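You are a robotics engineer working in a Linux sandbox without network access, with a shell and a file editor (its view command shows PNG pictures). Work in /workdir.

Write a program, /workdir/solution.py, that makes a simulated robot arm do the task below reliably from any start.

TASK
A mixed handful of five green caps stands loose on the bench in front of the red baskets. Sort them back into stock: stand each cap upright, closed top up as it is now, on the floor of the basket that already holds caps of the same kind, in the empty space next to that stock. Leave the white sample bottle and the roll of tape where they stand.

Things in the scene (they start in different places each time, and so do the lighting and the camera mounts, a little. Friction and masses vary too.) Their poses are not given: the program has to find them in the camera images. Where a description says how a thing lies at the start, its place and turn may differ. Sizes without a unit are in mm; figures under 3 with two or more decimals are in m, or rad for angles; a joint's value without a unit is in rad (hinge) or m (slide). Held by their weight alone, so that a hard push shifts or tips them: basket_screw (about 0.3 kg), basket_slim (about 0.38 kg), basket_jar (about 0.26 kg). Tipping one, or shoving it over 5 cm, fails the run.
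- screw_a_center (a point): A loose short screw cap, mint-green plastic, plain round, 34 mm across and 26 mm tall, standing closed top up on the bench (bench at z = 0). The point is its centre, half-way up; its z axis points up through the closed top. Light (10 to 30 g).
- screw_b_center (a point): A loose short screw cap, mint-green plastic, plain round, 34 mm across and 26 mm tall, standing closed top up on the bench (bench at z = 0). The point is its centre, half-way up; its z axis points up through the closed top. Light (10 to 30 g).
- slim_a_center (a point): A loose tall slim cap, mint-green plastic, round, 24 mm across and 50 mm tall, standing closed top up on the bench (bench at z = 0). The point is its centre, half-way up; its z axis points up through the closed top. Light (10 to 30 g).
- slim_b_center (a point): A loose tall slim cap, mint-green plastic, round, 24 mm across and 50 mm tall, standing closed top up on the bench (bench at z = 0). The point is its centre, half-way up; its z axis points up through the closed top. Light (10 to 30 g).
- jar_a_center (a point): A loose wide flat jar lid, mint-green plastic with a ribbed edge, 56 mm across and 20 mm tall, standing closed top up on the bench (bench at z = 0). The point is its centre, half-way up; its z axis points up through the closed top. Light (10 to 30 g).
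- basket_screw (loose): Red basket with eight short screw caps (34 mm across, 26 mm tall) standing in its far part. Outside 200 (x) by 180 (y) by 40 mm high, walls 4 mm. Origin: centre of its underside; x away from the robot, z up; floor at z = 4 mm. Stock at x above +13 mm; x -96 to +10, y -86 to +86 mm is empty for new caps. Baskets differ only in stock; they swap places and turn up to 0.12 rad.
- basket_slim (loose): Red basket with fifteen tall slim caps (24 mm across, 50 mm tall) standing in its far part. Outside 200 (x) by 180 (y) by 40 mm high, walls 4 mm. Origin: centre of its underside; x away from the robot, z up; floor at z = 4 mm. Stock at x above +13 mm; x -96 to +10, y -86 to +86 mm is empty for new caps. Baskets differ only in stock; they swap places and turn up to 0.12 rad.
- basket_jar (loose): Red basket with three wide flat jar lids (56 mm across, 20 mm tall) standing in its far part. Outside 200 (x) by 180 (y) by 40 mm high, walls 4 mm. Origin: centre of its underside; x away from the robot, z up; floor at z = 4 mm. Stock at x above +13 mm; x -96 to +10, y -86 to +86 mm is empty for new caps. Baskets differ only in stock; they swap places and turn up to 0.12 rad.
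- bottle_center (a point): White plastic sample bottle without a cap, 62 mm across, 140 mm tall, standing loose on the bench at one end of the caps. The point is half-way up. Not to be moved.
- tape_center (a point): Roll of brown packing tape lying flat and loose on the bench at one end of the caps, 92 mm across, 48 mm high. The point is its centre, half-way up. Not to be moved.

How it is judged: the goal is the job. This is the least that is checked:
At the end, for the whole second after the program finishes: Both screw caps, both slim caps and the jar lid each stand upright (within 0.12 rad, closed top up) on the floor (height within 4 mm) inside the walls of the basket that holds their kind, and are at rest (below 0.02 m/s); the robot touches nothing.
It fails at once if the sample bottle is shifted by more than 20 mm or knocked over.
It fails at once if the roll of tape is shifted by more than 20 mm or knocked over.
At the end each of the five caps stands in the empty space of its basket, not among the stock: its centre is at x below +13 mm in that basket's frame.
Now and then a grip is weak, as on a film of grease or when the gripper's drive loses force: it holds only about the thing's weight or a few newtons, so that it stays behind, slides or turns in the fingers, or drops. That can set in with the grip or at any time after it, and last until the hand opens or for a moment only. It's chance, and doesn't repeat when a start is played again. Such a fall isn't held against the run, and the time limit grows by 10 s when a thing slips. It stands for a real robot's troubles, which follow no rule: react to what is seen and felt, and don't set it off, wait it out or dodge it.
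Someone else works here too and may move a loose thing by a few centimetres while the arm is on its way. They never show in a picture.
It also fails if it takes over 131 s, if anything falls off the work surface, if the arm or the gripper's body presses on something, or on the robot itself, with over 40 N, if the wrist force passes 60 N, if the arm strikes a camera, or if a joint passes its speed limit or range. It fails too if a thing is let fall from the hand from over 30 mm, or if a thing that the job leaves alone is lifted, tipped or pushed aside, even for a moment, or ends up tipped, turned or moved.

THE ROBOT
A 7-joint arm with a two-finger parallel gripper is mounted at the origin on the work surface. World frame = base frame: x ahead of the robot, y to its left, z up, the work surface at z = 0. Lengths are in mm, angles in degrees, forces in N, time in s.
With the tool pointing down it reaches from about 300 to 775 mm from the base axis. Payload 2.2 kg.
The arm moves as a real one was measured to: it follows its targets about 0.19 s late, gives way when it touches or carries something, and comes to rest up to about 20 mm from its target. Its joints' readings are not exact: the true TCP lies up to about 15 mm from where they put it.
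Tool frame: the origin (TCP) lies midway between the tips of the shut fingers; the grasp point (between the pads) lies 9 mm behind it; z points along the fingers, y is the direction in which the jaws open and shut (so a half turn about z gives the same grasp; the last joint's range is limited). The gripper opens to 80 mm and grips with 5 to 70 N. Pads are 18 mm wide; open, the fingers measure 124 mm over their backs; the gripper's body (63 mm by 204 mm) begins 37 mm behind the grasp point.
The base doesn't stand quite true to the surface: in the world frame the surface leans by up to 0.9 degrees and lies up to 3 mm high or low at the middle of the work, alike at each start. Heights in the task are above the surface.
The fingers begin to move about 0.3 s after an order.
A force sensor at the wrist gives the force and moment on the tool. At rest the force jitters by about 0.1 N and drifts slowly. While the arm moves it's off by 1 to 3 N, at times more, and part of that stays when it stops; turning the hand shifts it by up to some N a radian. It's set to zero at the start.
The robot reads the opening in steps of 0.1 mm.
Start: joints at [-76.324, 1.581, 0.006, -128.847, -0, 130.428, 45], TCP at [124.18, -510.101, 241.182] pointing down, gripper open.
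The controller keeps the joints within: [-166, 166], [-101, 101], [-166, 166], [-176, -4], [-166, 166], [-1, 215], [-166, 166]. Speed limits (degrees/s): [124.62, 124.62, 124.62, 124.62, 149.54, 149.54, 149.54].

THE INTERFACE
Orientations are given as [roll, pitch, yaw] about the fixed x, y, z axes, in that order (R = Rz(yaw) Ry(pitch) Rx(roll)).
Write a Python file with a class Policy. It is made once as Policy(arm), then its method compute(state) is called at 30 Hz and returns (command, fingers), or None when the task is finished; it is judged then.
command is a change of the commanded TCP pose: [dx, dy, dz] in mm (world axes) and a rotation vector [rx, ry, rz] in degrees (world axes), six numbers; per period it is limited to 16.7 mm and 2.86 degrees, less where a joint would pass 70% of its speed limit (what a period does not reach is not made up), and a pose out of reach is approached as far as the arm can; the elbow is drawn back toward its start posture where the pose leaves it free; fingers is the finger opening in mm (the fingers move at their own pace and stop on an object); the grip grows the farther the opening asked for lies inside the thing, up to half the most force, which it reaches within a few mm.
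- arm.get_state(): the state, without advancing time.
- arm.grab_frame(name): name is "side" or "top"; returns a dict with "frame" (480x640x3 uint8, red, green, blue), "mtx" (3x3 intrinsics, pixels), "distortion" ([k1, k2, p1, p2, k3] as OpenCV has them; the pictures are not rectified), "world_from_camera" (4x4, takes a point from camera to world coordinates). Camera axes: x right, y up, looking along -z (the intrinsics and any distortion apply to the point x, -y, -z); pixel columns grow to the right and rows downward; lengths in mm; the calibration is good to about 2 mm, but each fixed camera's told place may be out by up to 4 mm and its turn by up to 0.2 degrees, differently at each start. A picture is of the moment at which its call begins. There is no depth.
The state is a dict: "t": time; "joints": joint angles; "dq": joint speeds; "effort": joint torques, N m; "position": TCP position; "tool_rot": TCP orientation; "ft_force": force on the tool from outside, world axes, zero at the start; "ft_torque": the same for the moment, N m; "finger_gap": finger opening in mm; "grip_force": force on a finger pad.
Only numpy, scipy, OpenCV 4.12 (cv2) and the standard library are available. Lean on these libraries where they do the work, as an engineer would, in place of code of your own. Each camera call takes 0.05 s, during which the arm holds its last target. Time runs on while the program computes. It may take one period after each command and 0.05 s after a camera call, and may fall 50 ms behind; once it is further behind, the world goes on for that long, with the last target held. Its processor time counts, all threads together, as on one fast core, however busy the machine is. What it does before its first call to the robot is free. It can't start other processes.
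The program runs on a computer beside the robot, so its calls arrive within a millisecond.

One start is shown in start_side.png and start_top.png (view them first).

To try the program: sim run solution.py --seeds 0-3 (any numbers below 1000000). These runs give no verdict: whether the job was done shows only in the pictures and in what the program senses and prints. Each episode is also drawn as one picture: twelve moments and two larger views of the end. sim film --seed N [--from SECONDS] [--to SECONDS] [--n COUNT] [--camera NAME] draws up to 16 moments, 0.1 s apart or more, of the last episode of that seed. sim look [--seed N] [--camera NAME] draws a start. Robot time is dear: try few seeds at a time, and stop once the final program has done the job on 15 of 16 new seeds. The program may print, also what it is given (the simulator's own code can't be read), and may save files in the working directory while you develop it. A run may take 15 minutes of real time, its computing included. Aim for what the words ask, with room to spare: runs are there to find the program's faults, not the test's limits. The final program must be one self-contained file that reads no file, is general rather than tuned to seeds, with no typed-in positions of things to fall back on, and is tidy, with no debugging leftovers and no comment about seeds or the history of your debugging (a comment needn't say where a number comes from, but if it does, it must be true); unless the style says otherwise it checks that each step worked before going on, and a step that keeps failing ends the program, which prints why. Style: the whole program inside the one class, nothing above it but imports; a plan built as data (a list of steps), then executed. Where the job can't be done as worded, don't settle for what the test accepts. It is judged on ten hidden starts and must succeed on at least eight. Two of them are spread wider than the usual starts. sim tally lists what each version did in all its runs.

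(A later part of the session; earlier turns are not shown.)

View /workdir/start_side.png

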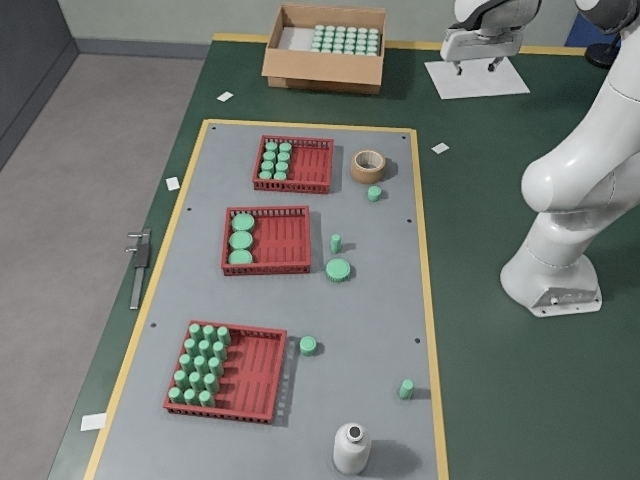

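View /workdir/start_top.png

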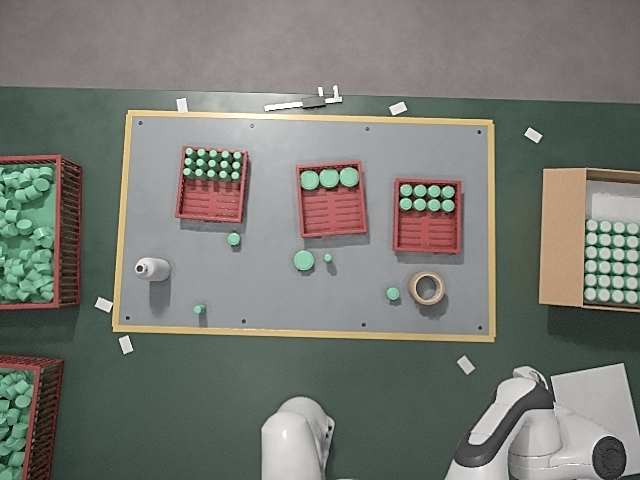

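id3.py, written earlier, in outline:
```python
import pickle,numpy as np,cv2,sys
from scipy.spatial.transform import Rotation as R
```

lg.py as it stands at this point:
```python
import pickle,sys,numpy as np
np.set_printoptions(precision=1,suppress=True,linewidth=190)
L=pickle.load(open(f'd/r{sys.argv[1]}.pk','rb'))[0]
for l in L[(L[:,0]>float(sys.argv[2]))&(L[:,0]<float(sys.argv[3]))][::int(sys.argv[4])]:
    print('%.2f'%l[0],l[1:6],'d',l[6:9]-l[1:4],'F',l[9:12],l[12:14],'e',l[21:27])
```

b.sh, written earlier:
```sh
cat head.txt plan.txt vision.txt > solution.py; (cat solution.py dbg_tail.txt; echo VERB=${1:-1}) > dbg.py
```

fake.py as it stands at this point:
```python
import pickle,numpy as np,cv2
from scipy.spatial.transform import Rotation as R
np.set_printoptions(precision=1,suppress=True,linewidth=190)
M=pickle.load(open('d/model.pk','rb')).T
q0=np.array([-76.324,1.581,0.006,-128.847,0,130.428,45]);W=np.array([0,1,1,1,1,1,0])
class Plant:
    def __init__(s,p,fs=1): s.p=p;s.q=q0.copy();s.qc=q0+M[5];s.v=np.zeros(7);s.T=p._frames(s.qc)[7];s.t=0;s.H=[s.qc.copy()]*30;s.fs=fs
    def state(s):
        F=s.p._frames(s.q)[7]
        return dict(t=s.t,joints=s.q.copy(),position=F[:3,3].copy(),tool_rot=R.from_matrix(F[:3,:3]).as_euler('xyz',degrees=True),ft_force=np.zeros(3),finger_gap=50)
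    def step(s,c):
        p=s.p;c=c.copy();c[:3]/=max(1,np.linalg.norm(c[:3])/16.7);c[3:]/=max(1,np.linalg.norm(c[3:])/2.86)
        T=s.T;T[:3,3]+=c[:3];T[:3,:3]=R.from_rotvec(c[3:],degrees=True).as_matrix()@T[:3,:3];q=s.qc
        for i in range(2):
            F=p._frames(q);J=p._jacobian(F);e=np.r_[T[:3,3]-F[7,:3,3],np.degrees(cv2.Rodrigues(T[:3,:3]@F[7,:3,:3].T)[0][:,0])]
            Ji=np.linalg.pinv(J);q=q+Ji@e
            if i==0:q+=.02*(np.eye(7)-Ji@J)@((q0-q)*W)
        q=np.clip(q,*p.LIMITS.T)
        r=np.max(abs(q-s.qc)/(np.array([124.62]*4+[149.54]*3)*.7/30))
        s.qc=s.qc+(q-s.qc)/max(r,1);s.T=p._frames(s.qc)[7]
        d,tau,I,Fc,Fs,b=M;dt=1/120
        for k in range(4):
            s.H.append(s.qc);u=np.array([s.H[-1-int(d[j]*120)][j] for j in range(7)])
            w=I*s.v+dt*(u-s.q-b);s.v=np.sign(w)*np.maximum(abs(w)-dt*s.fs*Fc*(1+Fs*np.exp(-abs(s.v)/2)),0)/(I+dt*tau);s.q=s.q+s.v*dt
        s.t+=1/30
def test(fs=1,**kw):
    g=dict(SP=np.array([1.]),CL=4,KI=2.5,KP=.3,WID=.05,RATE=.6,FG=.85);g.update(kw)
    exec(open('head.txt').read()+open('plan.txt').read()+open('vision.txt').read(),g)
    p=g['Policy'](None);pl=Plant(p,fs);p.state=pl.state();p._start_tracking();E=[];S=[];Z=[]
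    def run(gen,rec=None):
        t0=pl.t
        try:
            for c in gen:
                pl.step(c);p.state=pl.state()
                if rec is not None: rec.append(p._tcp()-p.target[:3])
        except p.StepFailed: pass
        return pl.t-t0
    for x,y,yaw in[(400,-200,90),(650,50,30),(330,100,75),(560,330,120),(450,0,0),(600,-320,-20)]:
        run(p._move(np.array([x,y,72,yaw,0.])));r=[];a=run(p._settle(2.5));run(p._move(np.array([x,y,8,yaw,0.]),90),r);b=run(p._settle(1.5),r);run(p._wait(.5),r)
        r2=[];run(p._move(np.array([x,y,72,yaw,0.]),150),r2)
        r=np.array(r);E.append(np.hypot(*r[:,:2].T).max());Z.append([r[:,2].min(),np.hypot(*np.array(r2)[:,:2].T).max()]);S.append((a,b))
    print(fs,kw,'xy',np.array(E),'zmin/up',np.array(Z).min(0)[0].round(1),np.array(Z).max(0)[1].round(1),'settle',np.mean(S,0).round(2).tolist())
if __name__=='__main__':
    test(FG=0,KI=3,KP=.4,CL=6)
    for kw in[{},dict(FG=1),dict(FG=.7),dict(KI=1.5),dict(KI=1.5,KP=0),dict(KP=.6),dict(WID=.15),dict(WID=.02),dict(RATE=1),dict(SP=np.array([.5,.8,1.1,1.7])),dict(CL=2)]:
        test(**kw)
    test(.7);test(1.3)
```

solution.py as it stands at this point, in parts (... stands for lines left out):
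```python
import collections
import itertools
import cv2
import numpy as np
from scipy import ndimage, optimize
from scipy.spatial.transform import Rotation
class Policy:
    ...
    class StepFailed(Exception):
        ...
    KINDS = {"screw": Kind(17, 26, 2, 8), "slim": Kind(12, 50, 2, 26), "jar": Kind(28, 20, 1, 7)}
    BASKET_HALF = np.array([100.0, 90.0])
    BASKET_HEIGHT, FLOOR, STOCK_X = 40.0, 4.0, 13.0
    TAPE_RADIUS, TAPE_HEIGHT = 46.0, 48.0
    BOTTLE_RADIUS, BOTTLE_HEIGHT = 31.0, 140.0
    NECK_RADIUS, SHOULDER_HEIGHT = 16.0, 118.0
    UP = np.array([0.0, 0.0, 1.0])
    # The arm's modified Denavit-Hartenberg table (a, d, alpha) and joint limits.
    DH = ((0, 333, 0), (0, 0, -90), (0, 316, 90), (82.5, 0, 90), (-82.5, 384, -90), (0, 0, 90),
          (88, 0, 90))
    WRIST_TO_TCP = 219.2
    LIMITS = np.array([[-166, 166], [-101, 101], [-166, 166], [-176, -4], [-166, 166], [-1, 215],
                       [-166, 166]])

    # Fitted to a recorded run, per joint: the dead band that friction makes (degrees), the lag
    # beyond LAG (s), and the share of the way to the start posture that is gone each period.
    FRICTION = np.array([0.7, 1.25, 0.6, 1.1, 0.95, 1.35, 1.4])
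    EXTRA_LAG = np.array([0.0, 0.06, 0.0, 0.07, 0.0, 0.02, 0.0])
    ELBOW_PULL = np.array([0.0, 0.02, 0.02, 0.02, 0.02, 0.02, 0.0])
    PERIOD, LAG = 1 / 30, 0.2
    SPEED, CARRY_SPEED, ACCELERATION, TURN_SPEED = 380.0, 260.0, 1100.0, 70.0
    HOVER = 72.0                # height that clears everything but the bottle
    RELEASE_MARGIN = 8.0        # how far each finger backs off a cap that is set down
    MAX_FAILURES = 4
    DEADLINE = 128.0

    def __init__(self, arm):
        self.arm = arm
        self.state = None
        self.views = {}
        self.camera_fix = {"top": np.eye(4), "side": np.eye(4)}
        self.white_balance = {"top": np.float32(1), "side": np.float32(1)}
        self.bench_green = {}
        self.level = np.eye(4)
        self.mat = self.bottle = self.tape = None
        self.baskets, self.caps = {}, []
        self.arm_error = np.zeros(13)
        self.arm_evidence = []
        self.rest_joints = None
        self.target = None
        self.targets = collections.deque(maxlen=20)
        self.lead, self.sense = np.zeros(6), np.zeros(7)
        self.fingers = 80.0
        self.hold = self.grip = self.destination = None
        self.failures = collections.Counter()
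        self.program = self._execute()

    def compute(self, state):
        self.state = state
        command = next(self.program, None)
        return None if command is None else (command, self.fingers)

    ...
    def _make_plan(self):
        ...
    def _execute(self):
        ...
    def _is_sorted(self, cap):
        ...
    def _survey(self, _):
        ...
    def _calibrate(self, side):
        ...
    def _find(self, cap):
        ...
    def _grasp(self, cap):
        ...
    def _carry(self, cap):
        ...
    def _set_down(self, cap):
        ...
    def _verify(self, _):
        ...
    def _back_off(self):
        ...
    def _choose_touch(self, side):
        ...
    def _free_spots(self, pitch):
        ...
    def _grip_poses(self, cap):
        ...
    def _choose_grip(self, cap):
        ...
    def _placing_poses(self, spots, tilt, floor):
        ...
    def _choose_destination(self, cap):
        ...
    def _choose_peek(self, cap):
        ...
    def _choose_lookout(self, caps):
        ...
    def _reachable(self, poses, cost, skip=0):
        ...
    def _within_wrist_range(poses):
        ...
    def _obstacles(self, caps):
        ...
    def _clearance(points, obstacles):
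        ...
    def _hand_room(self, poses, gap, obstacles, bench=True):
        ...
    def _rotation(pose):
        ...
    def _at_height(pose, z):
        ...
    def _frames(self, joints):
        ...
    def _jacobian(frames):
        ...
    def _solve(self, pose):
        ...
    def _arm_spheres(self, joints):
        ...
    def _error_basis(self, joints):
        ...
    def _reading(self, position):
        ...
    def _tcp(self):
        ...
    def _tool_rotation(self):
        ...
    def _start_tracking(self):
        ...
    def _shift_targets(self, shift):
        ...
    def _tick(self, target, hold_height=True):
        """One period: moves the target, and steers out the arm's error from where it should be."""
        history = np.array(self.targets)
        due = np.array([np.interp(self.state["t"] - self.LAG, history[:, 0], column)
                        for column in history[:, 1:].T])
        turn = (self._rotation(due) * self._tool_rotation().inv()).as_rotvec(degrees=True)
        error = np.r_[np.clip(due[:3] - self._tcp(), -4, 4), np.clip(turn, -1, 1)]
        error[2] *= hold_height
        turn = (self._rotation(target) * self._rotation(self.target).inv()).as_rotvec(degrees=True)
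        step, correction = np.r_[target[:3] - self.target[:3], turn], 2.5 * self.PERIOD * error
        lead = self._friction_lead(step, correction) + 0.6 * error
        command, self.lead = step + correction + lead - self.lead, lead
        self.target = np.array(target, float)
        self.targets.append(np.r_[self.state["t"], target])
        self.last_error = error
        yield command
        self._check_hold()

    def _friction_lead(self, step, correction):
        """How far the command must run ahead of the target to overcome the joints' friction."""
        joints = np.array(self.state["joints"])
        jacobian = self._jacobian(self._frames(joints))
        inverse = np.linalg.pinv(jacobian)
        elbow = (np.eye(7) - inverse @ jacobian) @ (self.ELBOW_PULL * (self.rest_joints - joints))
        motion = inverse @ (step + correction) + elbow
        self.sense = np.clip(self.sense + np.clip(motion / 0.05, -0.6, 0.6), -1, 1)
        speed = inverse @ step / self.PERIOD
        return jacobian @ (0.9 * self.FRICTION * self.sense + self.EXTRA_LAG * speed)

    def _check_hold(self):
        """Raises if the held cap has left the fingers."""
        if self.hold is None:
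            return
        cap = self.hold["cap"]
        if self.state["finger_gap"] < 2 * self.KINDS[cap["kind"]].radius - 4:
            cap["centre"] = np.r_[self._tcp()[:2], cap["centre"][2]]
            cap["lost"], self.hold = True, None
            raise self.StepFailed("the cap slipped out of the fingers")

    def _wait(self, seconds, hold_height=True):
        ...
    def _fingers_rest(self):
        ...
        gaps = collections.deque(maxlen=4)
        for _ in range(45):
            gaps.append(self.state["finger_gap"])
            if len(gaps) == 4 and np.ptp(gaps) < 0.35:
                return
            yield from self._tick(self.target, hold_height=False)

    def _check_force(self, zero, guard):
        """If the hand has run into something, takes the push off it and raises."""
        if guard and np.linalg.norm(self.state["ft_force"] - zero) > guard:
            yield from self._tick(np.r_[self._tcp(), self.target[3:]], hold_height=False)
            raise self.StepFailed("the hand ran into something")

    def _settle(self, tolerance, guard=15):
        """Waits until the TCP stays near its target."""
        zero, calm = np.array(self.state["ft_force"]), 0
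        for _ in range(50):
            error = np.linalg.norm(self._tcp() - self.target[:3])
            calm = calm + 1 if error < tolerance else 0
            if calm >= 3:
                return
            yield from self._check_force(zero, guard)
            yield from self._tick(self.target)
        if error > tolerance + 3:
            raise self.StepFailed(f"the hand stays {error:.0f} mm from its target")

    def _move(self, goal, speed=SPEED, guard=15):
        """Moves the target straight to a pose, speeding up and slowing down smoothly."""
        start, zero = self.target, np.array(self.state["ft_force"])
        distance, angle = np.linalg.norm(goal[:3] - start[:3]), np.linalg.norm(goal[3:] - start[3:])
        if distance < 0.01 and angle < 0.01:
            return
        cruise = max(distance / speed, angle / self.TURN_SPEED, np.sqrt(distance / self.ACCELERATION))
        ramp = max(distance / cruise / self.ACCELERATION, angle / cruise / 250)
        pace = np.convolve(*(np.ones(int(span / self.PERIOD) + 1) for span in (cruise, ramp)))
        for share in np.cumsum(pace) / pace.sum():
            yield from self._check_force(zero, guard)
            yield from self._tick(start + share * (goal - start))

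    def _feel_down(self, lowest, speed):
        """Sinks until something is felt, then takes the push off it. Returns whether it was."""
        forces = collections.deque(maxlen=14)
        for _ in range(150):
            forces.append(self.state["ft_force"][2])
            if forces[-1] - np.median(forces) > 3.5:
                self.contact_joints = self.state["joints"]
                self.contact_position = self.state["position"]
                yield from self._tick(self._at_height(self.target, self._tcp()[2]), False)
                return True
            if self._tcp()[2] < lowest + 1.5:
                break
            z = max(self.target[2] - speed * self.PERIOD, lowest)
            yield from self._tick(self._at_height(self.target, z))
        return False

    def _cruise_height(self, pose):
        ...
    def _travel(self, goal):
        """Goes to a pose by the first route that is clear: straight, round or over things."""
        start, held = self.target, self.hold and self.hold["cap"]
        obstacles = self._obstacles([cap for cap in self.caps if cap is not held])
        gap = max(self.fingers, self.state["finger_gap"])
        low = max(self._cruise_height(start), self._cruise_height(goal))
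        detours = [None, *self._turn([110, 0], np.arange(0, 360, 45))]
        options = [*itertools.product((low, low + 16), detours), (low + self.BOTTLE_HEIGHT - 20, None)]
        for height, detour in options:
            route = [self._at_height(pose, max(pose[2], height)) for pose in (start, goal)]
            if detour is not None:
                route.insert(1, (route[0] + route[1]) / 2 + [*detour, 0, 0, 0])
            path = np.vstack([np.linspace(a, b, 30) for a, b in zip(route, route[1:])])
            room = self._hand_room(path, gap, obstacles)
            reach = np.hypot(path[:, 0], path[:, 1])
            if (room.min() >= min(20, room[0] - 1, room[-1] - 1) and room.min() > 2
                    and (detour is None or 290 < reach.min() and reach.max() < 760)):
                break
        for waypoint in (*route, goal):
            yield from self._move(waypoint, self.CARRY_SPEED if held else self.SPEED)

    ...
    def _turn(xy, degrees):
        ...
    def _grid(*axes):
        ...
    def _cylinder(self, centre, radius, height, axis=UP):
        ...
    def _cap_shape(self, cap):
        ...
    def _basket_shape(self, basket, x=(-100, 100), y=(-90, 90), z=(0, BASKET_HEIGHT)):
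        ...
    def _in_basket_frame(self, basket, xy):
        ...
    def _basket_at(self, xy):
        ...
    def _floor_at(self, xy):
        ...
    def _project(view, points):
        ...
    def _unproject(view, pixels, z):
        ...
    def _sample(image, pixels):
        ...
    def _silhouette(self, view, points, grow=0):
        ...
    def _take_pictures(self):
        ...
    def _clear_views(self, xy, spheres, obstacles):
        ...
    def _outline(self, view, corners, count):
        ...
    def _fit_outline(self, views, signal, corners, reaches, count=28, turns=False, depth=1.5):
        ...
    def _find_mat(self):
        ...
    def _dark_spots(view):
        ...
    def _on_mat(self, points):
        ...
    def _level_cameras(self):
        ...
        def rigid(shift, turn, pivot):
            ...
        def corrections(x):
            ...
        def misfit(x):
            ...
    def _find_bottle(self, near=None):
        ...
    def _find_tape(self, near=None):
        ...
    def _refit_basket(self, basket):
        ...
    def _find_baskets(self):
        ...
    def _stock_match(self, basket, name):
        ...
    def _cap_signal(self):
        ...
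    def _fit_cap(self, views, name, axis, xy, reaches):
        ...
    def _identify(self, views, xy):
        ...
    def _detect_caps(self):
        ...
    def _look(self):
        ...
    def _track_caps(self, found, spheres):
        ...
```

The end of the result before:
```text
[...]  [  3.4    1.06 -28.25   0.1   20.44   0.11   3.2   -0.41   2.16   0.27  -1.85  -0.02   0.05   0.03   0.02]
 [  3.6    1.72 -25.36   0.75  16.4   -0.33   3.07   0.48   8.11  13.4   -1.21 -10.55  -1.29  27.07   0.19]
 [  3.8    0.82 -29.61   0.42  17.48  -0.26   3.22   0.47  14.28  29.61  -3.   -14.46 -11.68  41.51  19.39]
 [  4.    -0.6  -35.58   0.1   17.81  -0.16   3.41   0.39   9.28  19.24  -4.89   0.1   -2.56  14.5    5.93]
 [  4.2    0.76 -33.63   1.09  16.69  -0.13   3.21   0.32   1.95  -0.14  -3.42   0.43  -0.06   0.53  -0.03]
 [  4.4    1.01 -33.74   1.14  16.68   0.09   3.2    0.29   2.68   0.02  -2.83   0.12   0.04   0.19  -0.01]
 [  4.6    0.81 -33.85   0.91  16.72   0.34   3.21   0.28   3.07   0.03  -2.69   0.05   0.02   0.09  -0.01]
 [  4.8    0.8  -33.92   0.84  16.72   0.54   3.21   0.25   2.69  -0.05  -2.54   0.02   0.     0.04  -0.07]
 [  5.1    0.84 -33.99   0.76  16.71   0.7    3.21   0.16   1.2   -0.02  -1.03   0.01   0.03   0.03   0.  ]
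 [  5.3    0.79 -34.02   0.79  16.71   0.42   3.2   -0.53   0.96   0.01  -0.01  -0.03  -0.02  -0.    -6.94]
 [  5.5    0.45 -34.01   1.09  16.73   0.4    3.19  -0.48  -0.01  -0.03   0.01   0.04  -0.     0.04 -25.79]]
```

```bash
cd /workdir; cat > dyn.py <<'E'
import numpy as np
KQ=np.array([40,30,50,25,35,25,10.]);DQ=np.array([4,6,5,5,3,2,1.])
MS=[4.97,.65,3.23,3.59,1.23,1.67,1.6];CM=np.array([[0,0,-.05],[0,-.03,0],[.03,.04,-.07],[-.05,.1,.03],[0,.04,-.04],[.06,-.01,0],[0,0,.12]])
def mats(F):
    F=F.copy();F[:,:3,3]/=1000;z=F[:7,:3,2];o=F[:7,:3,3]
    Jl=np.cross(z,o[6]+.107*z[6]-o);A=Jl@Jl.T;B=z@z.T
    M=np.eye(7)*.1
    for l in range(7):
        J=np.cross(z,o[l]+F[l,:3,:3]@CM[l]-o);J[l+1:]=0;w=z.copy();w[l+1:]=0;M+=MS[l]*J@J.T+.01*w@w.T
    return np.diag(KQ)+400*A+15*B,np.diag(DQ)+37*A+2*B,M,Jl[:,2]
E
cat > id5.py <<'E'
from id3 import *
from dyn import *
for k in('404_35','396_46','381_36','391_18'):
    L=pickle.load(open(f'd/r{k}.pk','rb'))[0];t=L[:,0];Q=L[:,14:21];T,P=targets(L[:,27:33])
    V=np.radians(np.gradient(Q,t,axis=0));A=np.gradient(V,t,axis=0)
    e=np.radians(np.array([np.interp(t-.11,t,T[:,j]) for j in range(7)]).T-Q)
    m=[mats(p._frames(q)) for q in Q];tau=np.array([K@a-D@v-M@b for (K,D,M,g),a,v,b in zip(m,e,V,A)]);g=np.array([x[3] for x in m])
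    ok=(np.convolve(np.diff(t,prepend=0)>.04,np.ones(15),'same')==0)&(t<58)
    print(k)
    for j in range(7):
        s=ok&(abs(V[:,j])>.02);X=np.c_[np.sign(V[:,j]),V[:,j],np.ones(len(t))][s];c=np.linalg.lstsq(X,tau[s,j],rcond=None)[0]
        print('  ',j+1,c,(tau[s,j]-X@c).std().round(2))
E
python3 id5.py
```

```text
404_35
   1 [ 0.48  0.44 -0.23] 0.46
   2 [ 1.36  0.25 -1.68] 0.57
   3 [0.43 0.56 0.35] 0.5
   4 [0.79 0.38 0.14] 0.3
   5 [ 0.61  0.51 -0.12] 0.28
   6 [ 0.85 -0.06  0.2 ] 0.1
   7 [ 0.44 -0.17  0.07] 0.11
396_46
   1 [ 0.59  0.21 -1.63] 0.68
   2 [ 1.24  1.06 -3.72] 0.92
   3 [ 0.63 -1.21  0.1 ] 0.57
   4 [ 0.87 -0.7   0.14] 0.7
   5 [0.55 0.37 0.23] 0.35
   6 [ 0.69  0.56 -0.25] 0.28
   7 [ 0.48 -0.36 -0.27] 0.17
381_36
   1 [ 0.69  0.12 -0.37] 0.32
   2 [ 1.18  0.51 -1.49] 0.34
   3 [ 0.66 -0.35  0.38] 0.38
   4 [0.89 0.11 0.1 ] 0.24
   5 [ 0.67  0.28 -0.23] 0.31
   6 [0.81 0.02 0.19] 0.12
   7 [ 0.47 -0.18  0.09] 0.1
391_18
   1 [ 0.18  0.98 -0.59] 0.46
   2 [ 1.22  0.79 -1.83] 0.62
   3 [0.23 1.68 0.76] 0.54
   4 [0.89 0.03 0.15] 0.33
   5 [ 0.75 -0.09 -0.4 ] 0.35
   6 [0.79 0.01 0.32] 0.2
   7 [ 0.44 -0.05  0.15] 0.11
```

```bash
cd /workdir; python3 - <<'E'
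s=open('plan.txt').read()
a=s.index('    def _friction_lead('); b=s.index('    def _check_hold')
s=s[:a]+'''    def _friction_lead(self, step, correction):
        """How far the command must run ahead of the target to overcome the joints' friction."""
        joints = np.array(self.state["joints"])
        jacobian = self._jacobian(self._frames(joints))
        inverse = np.linalg.pinv(jacobian)
        elbow = (np.eye(7) - inverse @ jacobian) @ (self.ELBOW_PULL * (self.rest_joints - joints))
        motion = inverse @ (step + CF * correction) + EF * elbow
        self.sense = np.clip(self.sense + np.clip(motion / WID, -RATE, RATE), -1, 1)
        turn = jacobian[3:]
        back = self._tool_rotation().apply([0, 0, -0.112])
        shift = np.degrees(jacobian[:3]) / 1000 + np.cross(turn.T, back).T
        stiffness = (np.diag(self.JOINT_STIFFNESS) + self.FLANGE_STIFFNESS[0] * shift.T @ shift
                     + self.FLANGE_STIFFNESS[1] * turn.T @ turn)
        return jacobian @ np.degrees(np.linalg.solve(stiffness, FG * self.FRICTION * self.sense))

'''+s[b:]
s=s.replace("2.5 * self.PERIOD * error","KI * self.PERIOD * error").replace("0.6 * error","KP * error").replace("self._tcp(), -4, 4)","self._tcp(), -CL, CL)").replace('''self.LAG, history[:, 0], column)''','''self.LAG * SP, history[:, 0], column).mean()''')
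open('plan.txt','w').write(s)
h=open('head.txt').read()
a=h.index('    # Fitted to');b=h.index('    ELBOW_PULL')
h=h[:a]+'''    # The arm's response as fitted to recorded runs: friction (N m), stiffness at the joints
    # (N m/rad) and at the flange (N/m, N m/rad), and the elbow's return per period.
    FRICTION = np.array([0.65, 1.2, 0.65, 0.87, 0.68, 0.8, 0.45])
    JOINT_STIFFNESS = np.array([40.0, 30.0, 50.0, 25.0, 35.0, 25.0, 10.0])
    FLANGE_STIFFNESS = (400.0, 15.0)
'''+h[b:]
open('head.txt','w').write(h)
f=open('fake.py').read()
f=f.replace("M=pickle.load(open('d/model.pk','rb')).T","from dyn import mats\nFC=np.array([0.65,1.22,0.65,0.87,0.68,0.8,0.45])").replace("s.qc=q0+M[5]","s.qc=q0.copy();s.f=np.zeros(7)")
a=f.index("        d,tau,I");b=f.index("        s.t+=")
f=f[:a]+'''        K,D,M,g=mats(p._frames(s.q));dt=1/120;A=M+dt*(D+.2*np.eye(7));Ai=np.linalg.inv(A)
        for k in range(4):
            s.H.append(s.qc);b=M@s.v+dt*(K@np.radians(s.H[-13]-s.q)+[0,1.5,0,0,0,-.2,0])
            for it in range(3):
                for j in range(7):
                    s.f[j]=min(max(s.f[j]+Ai[j]@(b-s.f)/Ai[j,j],-dt*s.fs*FC[j]),dt*s.fs*FC[j])
            s.v=Ai@(b-s.f);s.q=s.q+np.degrees(s.v)*dt
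'''+f[b:]
f=f.replace("CL=4,KI=2.5,KP=.3,WID=.05,RATE=.6,FG=.85","CL=4,KI=2,KP=.3,WID=.1,RATE=.5,FG=.9,CF=1,EF=1")
f=f[:f.index("if __name__")]+'''if __name__=='__main__':
    from multiprocessing import Pool
    import sys
    def go(kw): test(**kw)
    Pool(4).map(go,eval(sys.argv[1]),1)
'''
open('fake.py','w').write(f)
E
export OMP_NUM_THREADS=1 OPENBLAS_NUM_THREADS=1; python3 fake.py "[dict(FG=0,KI=3,KP=.4,CL=6),{},dict(FG=1.4,KP=.6),dict(FG=.7),dict(CF=0),dict(CF=.3),dict(EF=0),dict(KP=0),dict(KP=.6),dict(KI=1),dict(KI=3),dict(WID=.3),dict(WID=.04),dict(CL=2),dict(SP=np.array([.7,1.3])),dict(SP=np.array([1.1]))]"
```

```text
1 {} xy [2.9 2.5 2.6 2.7 2.6 2.5] zmin/up -6.8 4.6 settle [1.01, 0.95]
1 {'CF': 0.3} xy [3.4 3.3 3.6 3.4 2.8 3.2] zmin/up -6.9 6.1 settle [1.06, 1.11]
1 {'KP': 0.6} xy [2.4 2.  2.8 2.  2.4 2. ] zmin/up -6.2 5.2 settle [0.86, 0.87]
1 {'WID': 0.04} xy [3.  2.6 2.3 2.6 2.6 2.6] zmin/up -6.7 4.7 settle [1.01, 0.92]
1 {'FG': 0.7} xy [4.5 4.2 2.9 4.3 3.2 4.2] zmin/up -6.7 4.8 settle [1.18, 1.36]
1 {'EF': 0} xy [2.9 2.5 3.4 2.8 2.8 4.1] zmin/up -6.7 4.6 settle [0.98, 0.98]
1 {'KI': 1} xy [2.5 2.6 3.  2.8 3.2 2.3] zmin/up -5.0 4.8 settle [1.16, 1.07]
1 {'CL': 2} xy [2.9 2.5 2.2 2.6 2.2 2.4] zmin/up -5.4 4.5 settle [1.14, 1.04]
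1 {'FG': 0, 'KI': 3, 'KP': 0.4, 'CL': 6} xy [8.  7.8 5.5 7.8 5.8 7.8] zmin/up -7.4 5.5 settle [1.26, 1.58]
1 {'KP': 0} xy [3.6 3.4 2.5 3.7 2.8 3.5] zmin/up -7.0 4.6 settle [1.18, 1.17]
1 {'WID': 0.3} xy [3.8 3.3 3.8 3.4 3.5 3.2] zmin/up -6.9 5.7 settle [1.04, 1.1]
1 {'SP': array([1.1])} xy [2.5 2.5 2.3 2.6 2.1 2.6] zmin/up -5.6 4.6 settle [0.85, 0.96]
1 {'FG': 1.4, 'KP': 0.6} xy [2.6 4.4 4.5 4.3 3.1 4. ] zmin/up -6.5 4.4 settle [0.71, 0.81]
1 {'CF': 0} xy [5.4 7.8 5.9 5.  3.9 4.9] zmin/up -7.2 4.5 settle [1.45, 1.46]
1 {'KI': 3} xy [2.9 3.  2.8 2.8 2.9 2.9] zmin/up -7.7 5.0 settle [0.99, 0.91]
1 {'SP': array([0.7, 1.3])} xy [2.9 2.6 2.4 2.7 2.5 2.5] zmin/up -6.3 4.7 settle [1.02, 0.94]
```

```bash
cd /workdir; sed -i 's|ramp = max(distance / cruise / self.ACCELERATION, angle / cruise / 250)|ramp = max(distance / cruise / self.ACCELERATION, angle / cruise / 250, RAMP)|; s|lead = self._friction_lead(step, correction) + KP \* error|lead = self._friction_lead(step, correction) + KP * error + AC * 900 * (step - self.last_step)\n        self.last_step = step|' plan.txt; sed -i 's/self.lead, self.sense = np.zeros(6), np.zeros(7)/self.lead, self.last_step, self.sense = np.zeros(6), np.zeros(6), np.zeros(7)/' head.txt; sed -i 's/CF=1,EF=1/CF=1,EF=1,RAMP=0,AC=0/' fake.py
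export OMP_NUM_THREADS=1 OPENBLAS_NUM_THREADS=1; python3 fake.py "[dict(KP=.5,CL=3,SP=np.array([sp]),RAMP=r,AC=ac) for sp in(1.1,1.25) for r,ac in((0,0),(.3,0),(.5,0),(.3,.008),(.3,.015),(.4,.02))]" | sort
```

```text
1 {'KP': 0.5, 'CL': 3, 'SP': array([1.1]), 'RAMP': 0, 'AC': 0} xy [2.6 2.2 2.5 2.1 2.2 2.2] zmin/up -5.2 4.8 settle [0.88, 0.92]
1 {'KP': 0.5, 'CL': 3, 'SP': array([1.1]), 'RAMP': 0.3, 'AC': 0.008} xy [1.7 2.1 1.8 1.5 2.  1.4] zmin/up -3.7 3.3 settle [0.91, 0.17]
1 {'KP': 0.5, 'CL': 3, 'SP': array([1.1]), 'RAMP': 0.3, 'AC': 0.015} xy [1.9 2.5 1.8 2.3 2.  2.3] zmin/up -3.9 2.6 settle [0.63, 0.47]
1 {'KP': 0.5, 'CL': 3, 'SP': array([1.1]), 'RAMP': 0.3, 'AC': 0} xy [2.4 2.1 2.1 2.1 1.8 2.1] zmin/up -3.8 4.1 settle [0.86, 0.45]
1 {'KP': 0.5, 'CL': 3, 'SP': array([1.1]), 'RAMP': 0.4, 'AC': 0.02} xy [1.7 2.1 2.6 2.5 1.8 1.8] zmin/up -3.7 2.5 settle [0.68, 0.21]
1 {'KP': 0.5, 'CL': 3, 'SP': array([1.1]), 'RAMP': 0.5, 'AC': 0} xy [1.7 1.7 1.7 1.7 2.4 1.8] zmin/up -2.6 3.5 settle [0.71, 0.09]
1 {'KP': 0.5, 'CL': 3, 'SP': array([1.2]), 'RAMP': 0, 'AC': 0} xy [2.9 2.5 2.3 2.1 2.3 2.4] zmin/up -2.7 4.9 settle [0.71, 0.37]
1 {'KP': 0.5, 'CL': 3, 'SP': array([1.2]), 'RAMP': 0.3, 'AC': 0.008} xy [3.5 1.7 1.6 1.6 3.  1.8] zmin/up -2.5 3.2 settle [0.7, 0.24]
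1 {'KP': 0.5, 'CL': 3, 'SP': array([1.2]), 'RAMP': 0.3, 'AC': 0.015} xy [1.7 1.7 1.9 1.8 2.3 1.8] zmin/up -3.2 2.8 settle [0.86, 0.29]
1 {'KP': 0.5, 'CL': 3, 'SP': array([1.2]), 'RAMP': 0.3, 'AC': 0} xy [2.7 1.9 2.  1.9 2.  2.1] zmin/up -2.0 4.3 settle [0.71, 0.18]
1 {'KP': 0.5, 'CL': 3, 'SP': array([1.2]), 'RAMP': 0.4, 'AC': 0.02} xy [1.8 1.8 1.8 2.2 2.3 1.9] zmin/up -2.9 2.5 settle [0.93, 0.38]
1 {'KP': 0.5, 'CL': 3, 'SP': array([1.2]), 'RAMP': 0.5, 'AC': 0} xy [1.9 1.9 1.5 1.9 2.2 2. ] zmin/up -1.1 3.3 settle [0.66, 0.16]
```

```bash
cd /workdir; python3 - <<'E'
s=open('plan.txt').read()
def rep(a,b):
    global s
    assert a in s,a
    s=s.replace(a,b)
rep("self.LAG * SP, history[:, 0], column).mean()","self.LAG, history[:, 0], column)")
rep("-CL, CL","-3, 3");rep("KI *","2.0 *");rep("KP * error + AC * 900 * (step - self.last_step)\n        self.last_step = step","0.5 * error");rep("WID, -RATE, RATE","0.1, -0.5, 0.5")
rep("(step + CF * correction) + EF * elbow","step + elbow");rep("_friction_lead(self, step, correction)","_friction_lead(self, step)");rep("_friction_lead(step, correction)","_friction_lead(step + correction)");rep("FG *","0.9 *");rep("RAMP","0.45")
open('plan.txt','w').write(s)
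h=open('head.txt').read().replace("self.lead, self.last_step, self.sense = np.zeros(6), np.zeros(6), np.zeros(7)","self.lead, self.sense = np.zeros(6), np.zeros(7)").replace("1 / 30, 0.2\n","1 / 30, 0.24\n")
open('head.txt','w').write(h)
E
export OMP_NUM_THREADS=1 OPENBLAS_NUM_THREADS=1; python3 fake.py "[dict(fs=f) for f in(.5,.75,1,1.25)]"; python3 lg.py 396_46 1.7 2.6 1; sh b.sh
```

```text
0.75 {} xy [2.3 1.5 2.4 1.1 1.6 1.6] zmin/up -2.0 3.4 settle [0.59, 0.12]
1.25 {} xy [2.4 3.9 1.5 4.  3.9 4. ] zmin/up -1.9 6.2 settle [0.85, 0.17]
1 {} xy [1.8 1.9 1.7 2.  2.8 1.9] zmin/up -1.9 3.7 settle [0.66, 0.13]
0.5 {} xy [3.  4.8 3.3 3.1 2.6 3.8] zmin/up -3.5 4.3 settle [0.73, 0.37]
1.72 [ 253.5 -370.9  154.7    4.3    0. ] d [-25.4 -16.9  10.1] F [-8.9 -2.  -0.3] [0.4 0. ] e [ 2.9 -4.   4.  -1.   0.1  0.2]
1.75 [ 257.2 -367.   152.4    6.6    0. ] d [-25.9 -16.1   8.3] F [-10.   -2.8  -0.6] [0.4 0. ] e [ 3.4 -4.   4.  -1.  -0.1  0.1]
1.78 [ 261.  -363.1  150.     8.9    0. ] d [-26.2 -15.7   6.8] F [-11.6  -3.4  -0.7] [0.4 0. ] e [ 3.7 -4.   4.  -1.  -0.2  0.1]
1.82 [ 264.7 -359.1  147.6   11.2    0. ] d [-26.3 -15.6   5.5] F [-10.3  -4.1  -1.3] [0.4 0. ] e [ 3.8 -4.   4.  -1.  -0.2  0.1]
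1.85 [ 268.5 -355.2  145.3   13.5    0. ] d [-26.1 -15.7   4.7] F [-9.3 -5.3 -1. ] [0.4 0. ] e [ 3.6 -4.   4.  -1.  -0.3  0.1]
1.88 [ 272.2 -351.2  142.9   15.8    0. ] d [-25.7 -15.8   4.3] F [-9.7 -5.5 -0.8] [0.4 0. ] e [ 3.2 -4.   4.  -1.  -0.3  0.1]
1.92 [ 276.  -347.3  140.5   18.1    0. ] d [-25.2 -16.1   4.2] F [-9.2 -5.6  0.2] [0.4 0. ] e [ 2.7 -4.   4.  -1.  -0.3  0.1]
1.95 [ 279.7 -343.4  138.2   20.4    0. ] d [-24.7 -16.4   4.4] F [-8.8 -6.  -1. ] [0.4 0. ] e [ 2.2 -4.   4.  -1.  -0.2  0.1]
1.98 [ 283.5 -339.4  135.8   22.7    0. ] d [-24.2 -16.8   4.7] F [-10.4  -6.7  -0.1] [0.4 0. ] e [ 1.7 -4.   4.  -1.  -0.2  0.1]
2.02 [ 287.2 -335.5  133.5   25.     0. ] d [-23.8 -17.1   5.3] F [-10.3  -6.9  -0.1] [0.4 0. ] e [ 1.3 -4.   4.  -1.  -0.1  0. ]
2.05 [ 291.  -331.5  131.1   27.3    0. ] d [-23.5 -17.5   5.9] F [-9.  -6.9  0.2] [0.4 0. ] e [ 1.1 -4.   4.  -1.  -0.1  0. ]
2.08 [ 294.7 -327.6  128.7   29.6    0. ] d [-23.4 -17.9   6.6] F [-10.7  -7.5  -0.2] [0.4 0. ] e [ 0.9 -4.   4.  -1.  -0.1  0. ]
2.12 [ 298.5 -323.7  126.4   31.9    0. ] d [-23.4 -18.3   7.3] F [-11.3  -8.1   0.9] [0.4 0. ] e [ 0.9 -4.   4.  -0.9 -0.1  0. ]
2.15 [ 302.2 -319.7  124.    34.2    0. ] d [-23.5 -18.7   8.1] F [-11.3  -7.4  -0.6] [0.4 0. ] e [ 1.  -4.   4.  -0.8 -0.1  0. ]
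2.18 [ 305.9 -315.8  121.6   36.5    0. ] d [-23.7 -19.1   8.7] F [-11.7  -8.3  -0.6] [0.4 0. ] e [ 1.2 -4.   4.  -0.7 -0.1  0. ]
2.22 [ 285.8 -331.3  128.7   36.5    0. ] d [0. 0. 0.] F [-11.9  -9.8   0.2] [0.4 0. ] e [ 1.4 -4.   0.  -0.6 -0.1  0. ]
2.25 [ 286.3 -330.6  128.4   36.8    0. ] d [ 3.   2.9 -1.4] F [-10.3  -9.3   0.9] [0.4 0. ] e [ 1.7 -3.9  4.  -0.5 -0.1  0. ]
2.28 [ 287.4 -329.2  127.8   37.3    0. ] d [ 5.4  5.2 -2.6] F [-9.7 -8.3  0.3] [0.4 0. ] e [ 1.9 -3.6  3.6 -0.4 -0.1  0. ]
2.32 [ 288.9 -327.2  126.9   38.     0. ] d [ 7.3  6.5 -3.3] F [-9.9 -7.1  0.2] [0.4 0. ] e [ 2.2 -3.   2.8 -0.4 -0.   0.2]
2.35 [ 291.  -324.5  125.7   39.1    0. ] d [ 8.1  6.  -3.2] F [-9.1 -9.  -0.7] [0.4 0. ] e [ 3.1 -1.3  1.5 -0.2  0.2  0.9]
2.38 [ 293.7 -321.1  124.2   40.3    0. ] d [ 7.3  4.  -2.8] F [-10.  -10.4   0.1] [0.4 0. ] e [4.  1.3 0.3 0.1 0.3 1. ]
2.42 [ 296.8 -317.   122.4   41.9    0. ] d [ 5.   1.3 -2.5] F [ -9.9 -10.3   0.5] [0.4 0. ] e [-4.  -4.   4.   0.2  0.3  0.8]
2.45 [ 300.4 -312.3  120.3   43.6    0. ] d [ 1.7 -2.  -2.4] F [-10.7 -10.3  -0. ] [0.4 0. ] e [-4.  -4.   4.   0.2  0.3 -0.1]
2.48 [ 304.6 -306.9  117.9   45.7    0. ] d [-2.1 -5.5 -2.4] F [-11.3 -11.8  -0.3] [0.4 0. ] e [-4.  -4.   4.   0.1  0.2 -0.7]
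2.52 [ 309.3 -300.7  115.2   48.     0. ] d [-6.2 -9.3 -2.3] F [-11.1 -11.7  -0.3] [0.4 0. ] e [-4.  -4.   4.  -0.   0.1 -1. ]
2.55 [ 314.  -294.6  112.5   50.3    0. ] d [-10.1 -12.6  -2.2] F [-10.7 -11.6  -0.2] [0.4 0. ] e [-4.  -4.   4.  -0.2 -0.  -1. ]
2.58 [ 318.7 -288.5  109.8   52.6    0. ] d [-13.8 -15.6  -2.1] F [-11.1 -11.9  -0. ] [0.4 0. ] e [-4.  -4.   4.  -0.3 -0.1 -1. ]
```

```bash
cd /workdir; cat > ed.py <<'E'
class Ed:
    def __init__(s,f): s.f=f; s.s=open(f).read()
    def rep(s,a,b,n=1):
        assert s.s.count(a)>=1,a
        assert n==0 or s.s.count(a)==n,(a,s.s.count(a))
        s.s=s.s.replace(a,b)
    def between(s,a,b,new):
        i=s.s.index(a);j=s.s.index(b,i+1);s.s=s.s[:i]+new+s.s[j:]
    def save(s): open(s.f,'w').write(s.s)
E
python3 - <<'E'
from ed import Ed
e=Ed('plan.txt')
e.between("    def _check_force(","    def _settle(",'''    def _check_force(self, guard):
        """If the force has jumped by over guard newtons, stops pushing and raises."""
        if guard and np.linalg.norm(self.forces[-1] - np.median(self.forces, axis=0)) > guard:
            yield from self._tick(np.r_[self._tcp(), self.target[3:]], hold_height=False)
            raise self.StepFailed("the hand ran into something")

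''')
e.rep("_check_force(zero, guard)","_check_force(guard)",2)
e.rep('''zero, calm = np.array(self.state["ft_force"]), 0''',"calm = 0")
e.rep('''start, zero = self.target, np.array(self.state["ft_force"])''',"start = self.target")
e.rep("guard=15","guard=10",2)
e.rep("forces = collections.deque(maxlen=14)","forces = collections.deque(maxlen=30)")
e.rep('''        gap = max(self.fingers, self.state["finger_gap"])
''','''        obstacles[1:3, 5:] += 15    # a wide berth for the bottle, which topples easily
        gap = max(self.fingers, self.state["finger_gap"])
''')
e.rep(" and room.min() > 2\n","\n")
e.save()
e=Ed('head.txt')
e.rep("        self.lead,","        self.forces = collections.deque(maxlen=20)\n        self.lead,")
e.rep("        self.state = state\n",'        self.state = state\n        self.forces.append(np.array(state["ft_force"]))\n')
e.save()
e=Ed('fake.py');e.rep("p._start_tracking();","p._start_tracking();p.forces.append(np.zeros(3));");e.save()
E
sh b.sh; sim run dbg.py --seeds 0
```

```text
seed 0: ran (81.79 s, 0.42 s of it while the program computed)
  peaks (forces smoothed over 0.04 s; joint_speed as a share of its limit): {'wrist_N': 11.12, 'joint_speed': 0.6}
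  printed:
    0.0-0.1 _survey  bottle [454.8 441. ] screw 1[543.3 -23.2] screw 2[ 318.  -318.4] slim 1[435.9 207.6] slim 2[476.5 369.9] jar 1[ 564.6 -129.1]
    0.1-6.6 _calibrate  [ 379.  -231.9   12.1   84.9    0. ] err [-5.7  1.2 -6.3] pred [0. 0. 0.] fit [-5.6  1.2 -6.1]
    6.6-11.7 _calibrate  [459.3  67.4  12.9  89.3  -7.4] err [-5.7 -0.3 -4.9] pred [-5.4 -0.8 -6. ] fit [-5.7 -0.4 -5.1]
    11.7-16.5 _calibrate  [459.7 291.9  14.6  89.  -18. ] err [-5.  -1.2 -4.5] pred [-5.2 -1.1 -4.8] fit [-5.1 -1.2 -4.6]
    16.5-18.2 _find slim 2 [478.5 367.9  25. ] [0. 0. 1.] [ 26. 105.   0.] room 14 gap 52.0 peek [-62.    3.6 156. ]
    18.2-22.3 _grasp slim 2 err [ 0.5  0.2 -0.4] gap 23.3 F 35
    22.3-25.4 _carry slim 2 [680.4 -71.   30.  135.    0. ]
    25.4-29.9 _set_down slim 2 felt (True, array([1.1, 0.7, 0.9]))
    29.9-31.4 _find slim 1 [435.8 208.5  25. ] [0. 0. 1.] [ 26. 135.   0.] room 64 gap 52.0 peek [ -0.2 -63.4  46. ]
    31.4-34.4 _grasp slim 1 err [ 0.8 -0.1  0. ] gap 23.3 F 35
    34.4-36.9 _carry slim 1 [676.9   0.9  30.  135.    0. ]
    36.9-41.5 _set_down slim 1 felt (True, array([ 0.8, -0.4, -0.2]))
    41.5-42.4 _find screw 1 [543.4 -22.5  13. ] [0. 0. 1.] [  8. 135.   0.] room 28 gap 62.0 peek [59.9 -0.7 64. ]
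    42.4-46.2 _grasp screw 1 err [ 0.6 -0.4 -0.5] gap 33.4 F 35
    46.2-48.5 _carry screw 1 [646.8 223.8  12.  135.    0. ]
    48.5-52.9 _set_down screw 1 felt (True, array([0.3, 0.2, 0.8]))
    52.9-55.1 _find screw 2 [ 317.7 -318.1   13. ] [0. 0. 1.] [  8. 135.   0.] room 27 gap 62.0 peek [60.1 -0.  64. ]
    55.1-59.1 _grasp screw 2 err [ 0.6 -0.4 -0. ] gap 33.4 F 35
    59.1-62.5 _carry screw 2 [639.6 164.2  12.  120.    0. ]
    62.5-67.3 _set_down screw 2 felt (True, array([ 0.8,  0.2, -5.4]))
    67.3-69.0 _find jar 1 [ 564.2 -128.5   10. ] [0. 0. 1.] [ 7. 45.  0.] room 26 gap 80.0 peek [  0.3  -0.5 115. ]
    69.0-72.5 _grasp jar 1 err [ 0.5 -0.1 -0.5] gap 55.3 F 35
    72.5-74.4 _carry jar 1 [ 572.9 -299.1   11.    15.     0. ]
    74.4-78.8 _set_down jar 1 felt (True, array([ 1.1, -0.4,  0.1]))
    78.8-80.3 _verify  screw 1[-40.8  22.3]d[8.  2.2] screw 2[-41.  -37.7]d[7.8 2.1] slim 1[-42.   37.1]d[-0.1  1.1] slim 2[-43.7 -31.9]d[-1.9  4. ] jar 1[-41.6   2. ]d[0.6 2. ]
    80.3 s: all five caps stand in their baskets.
    log 396_46
seed 0 drawn, picture: /workdir/pics/film_15_0.png
1 run
```

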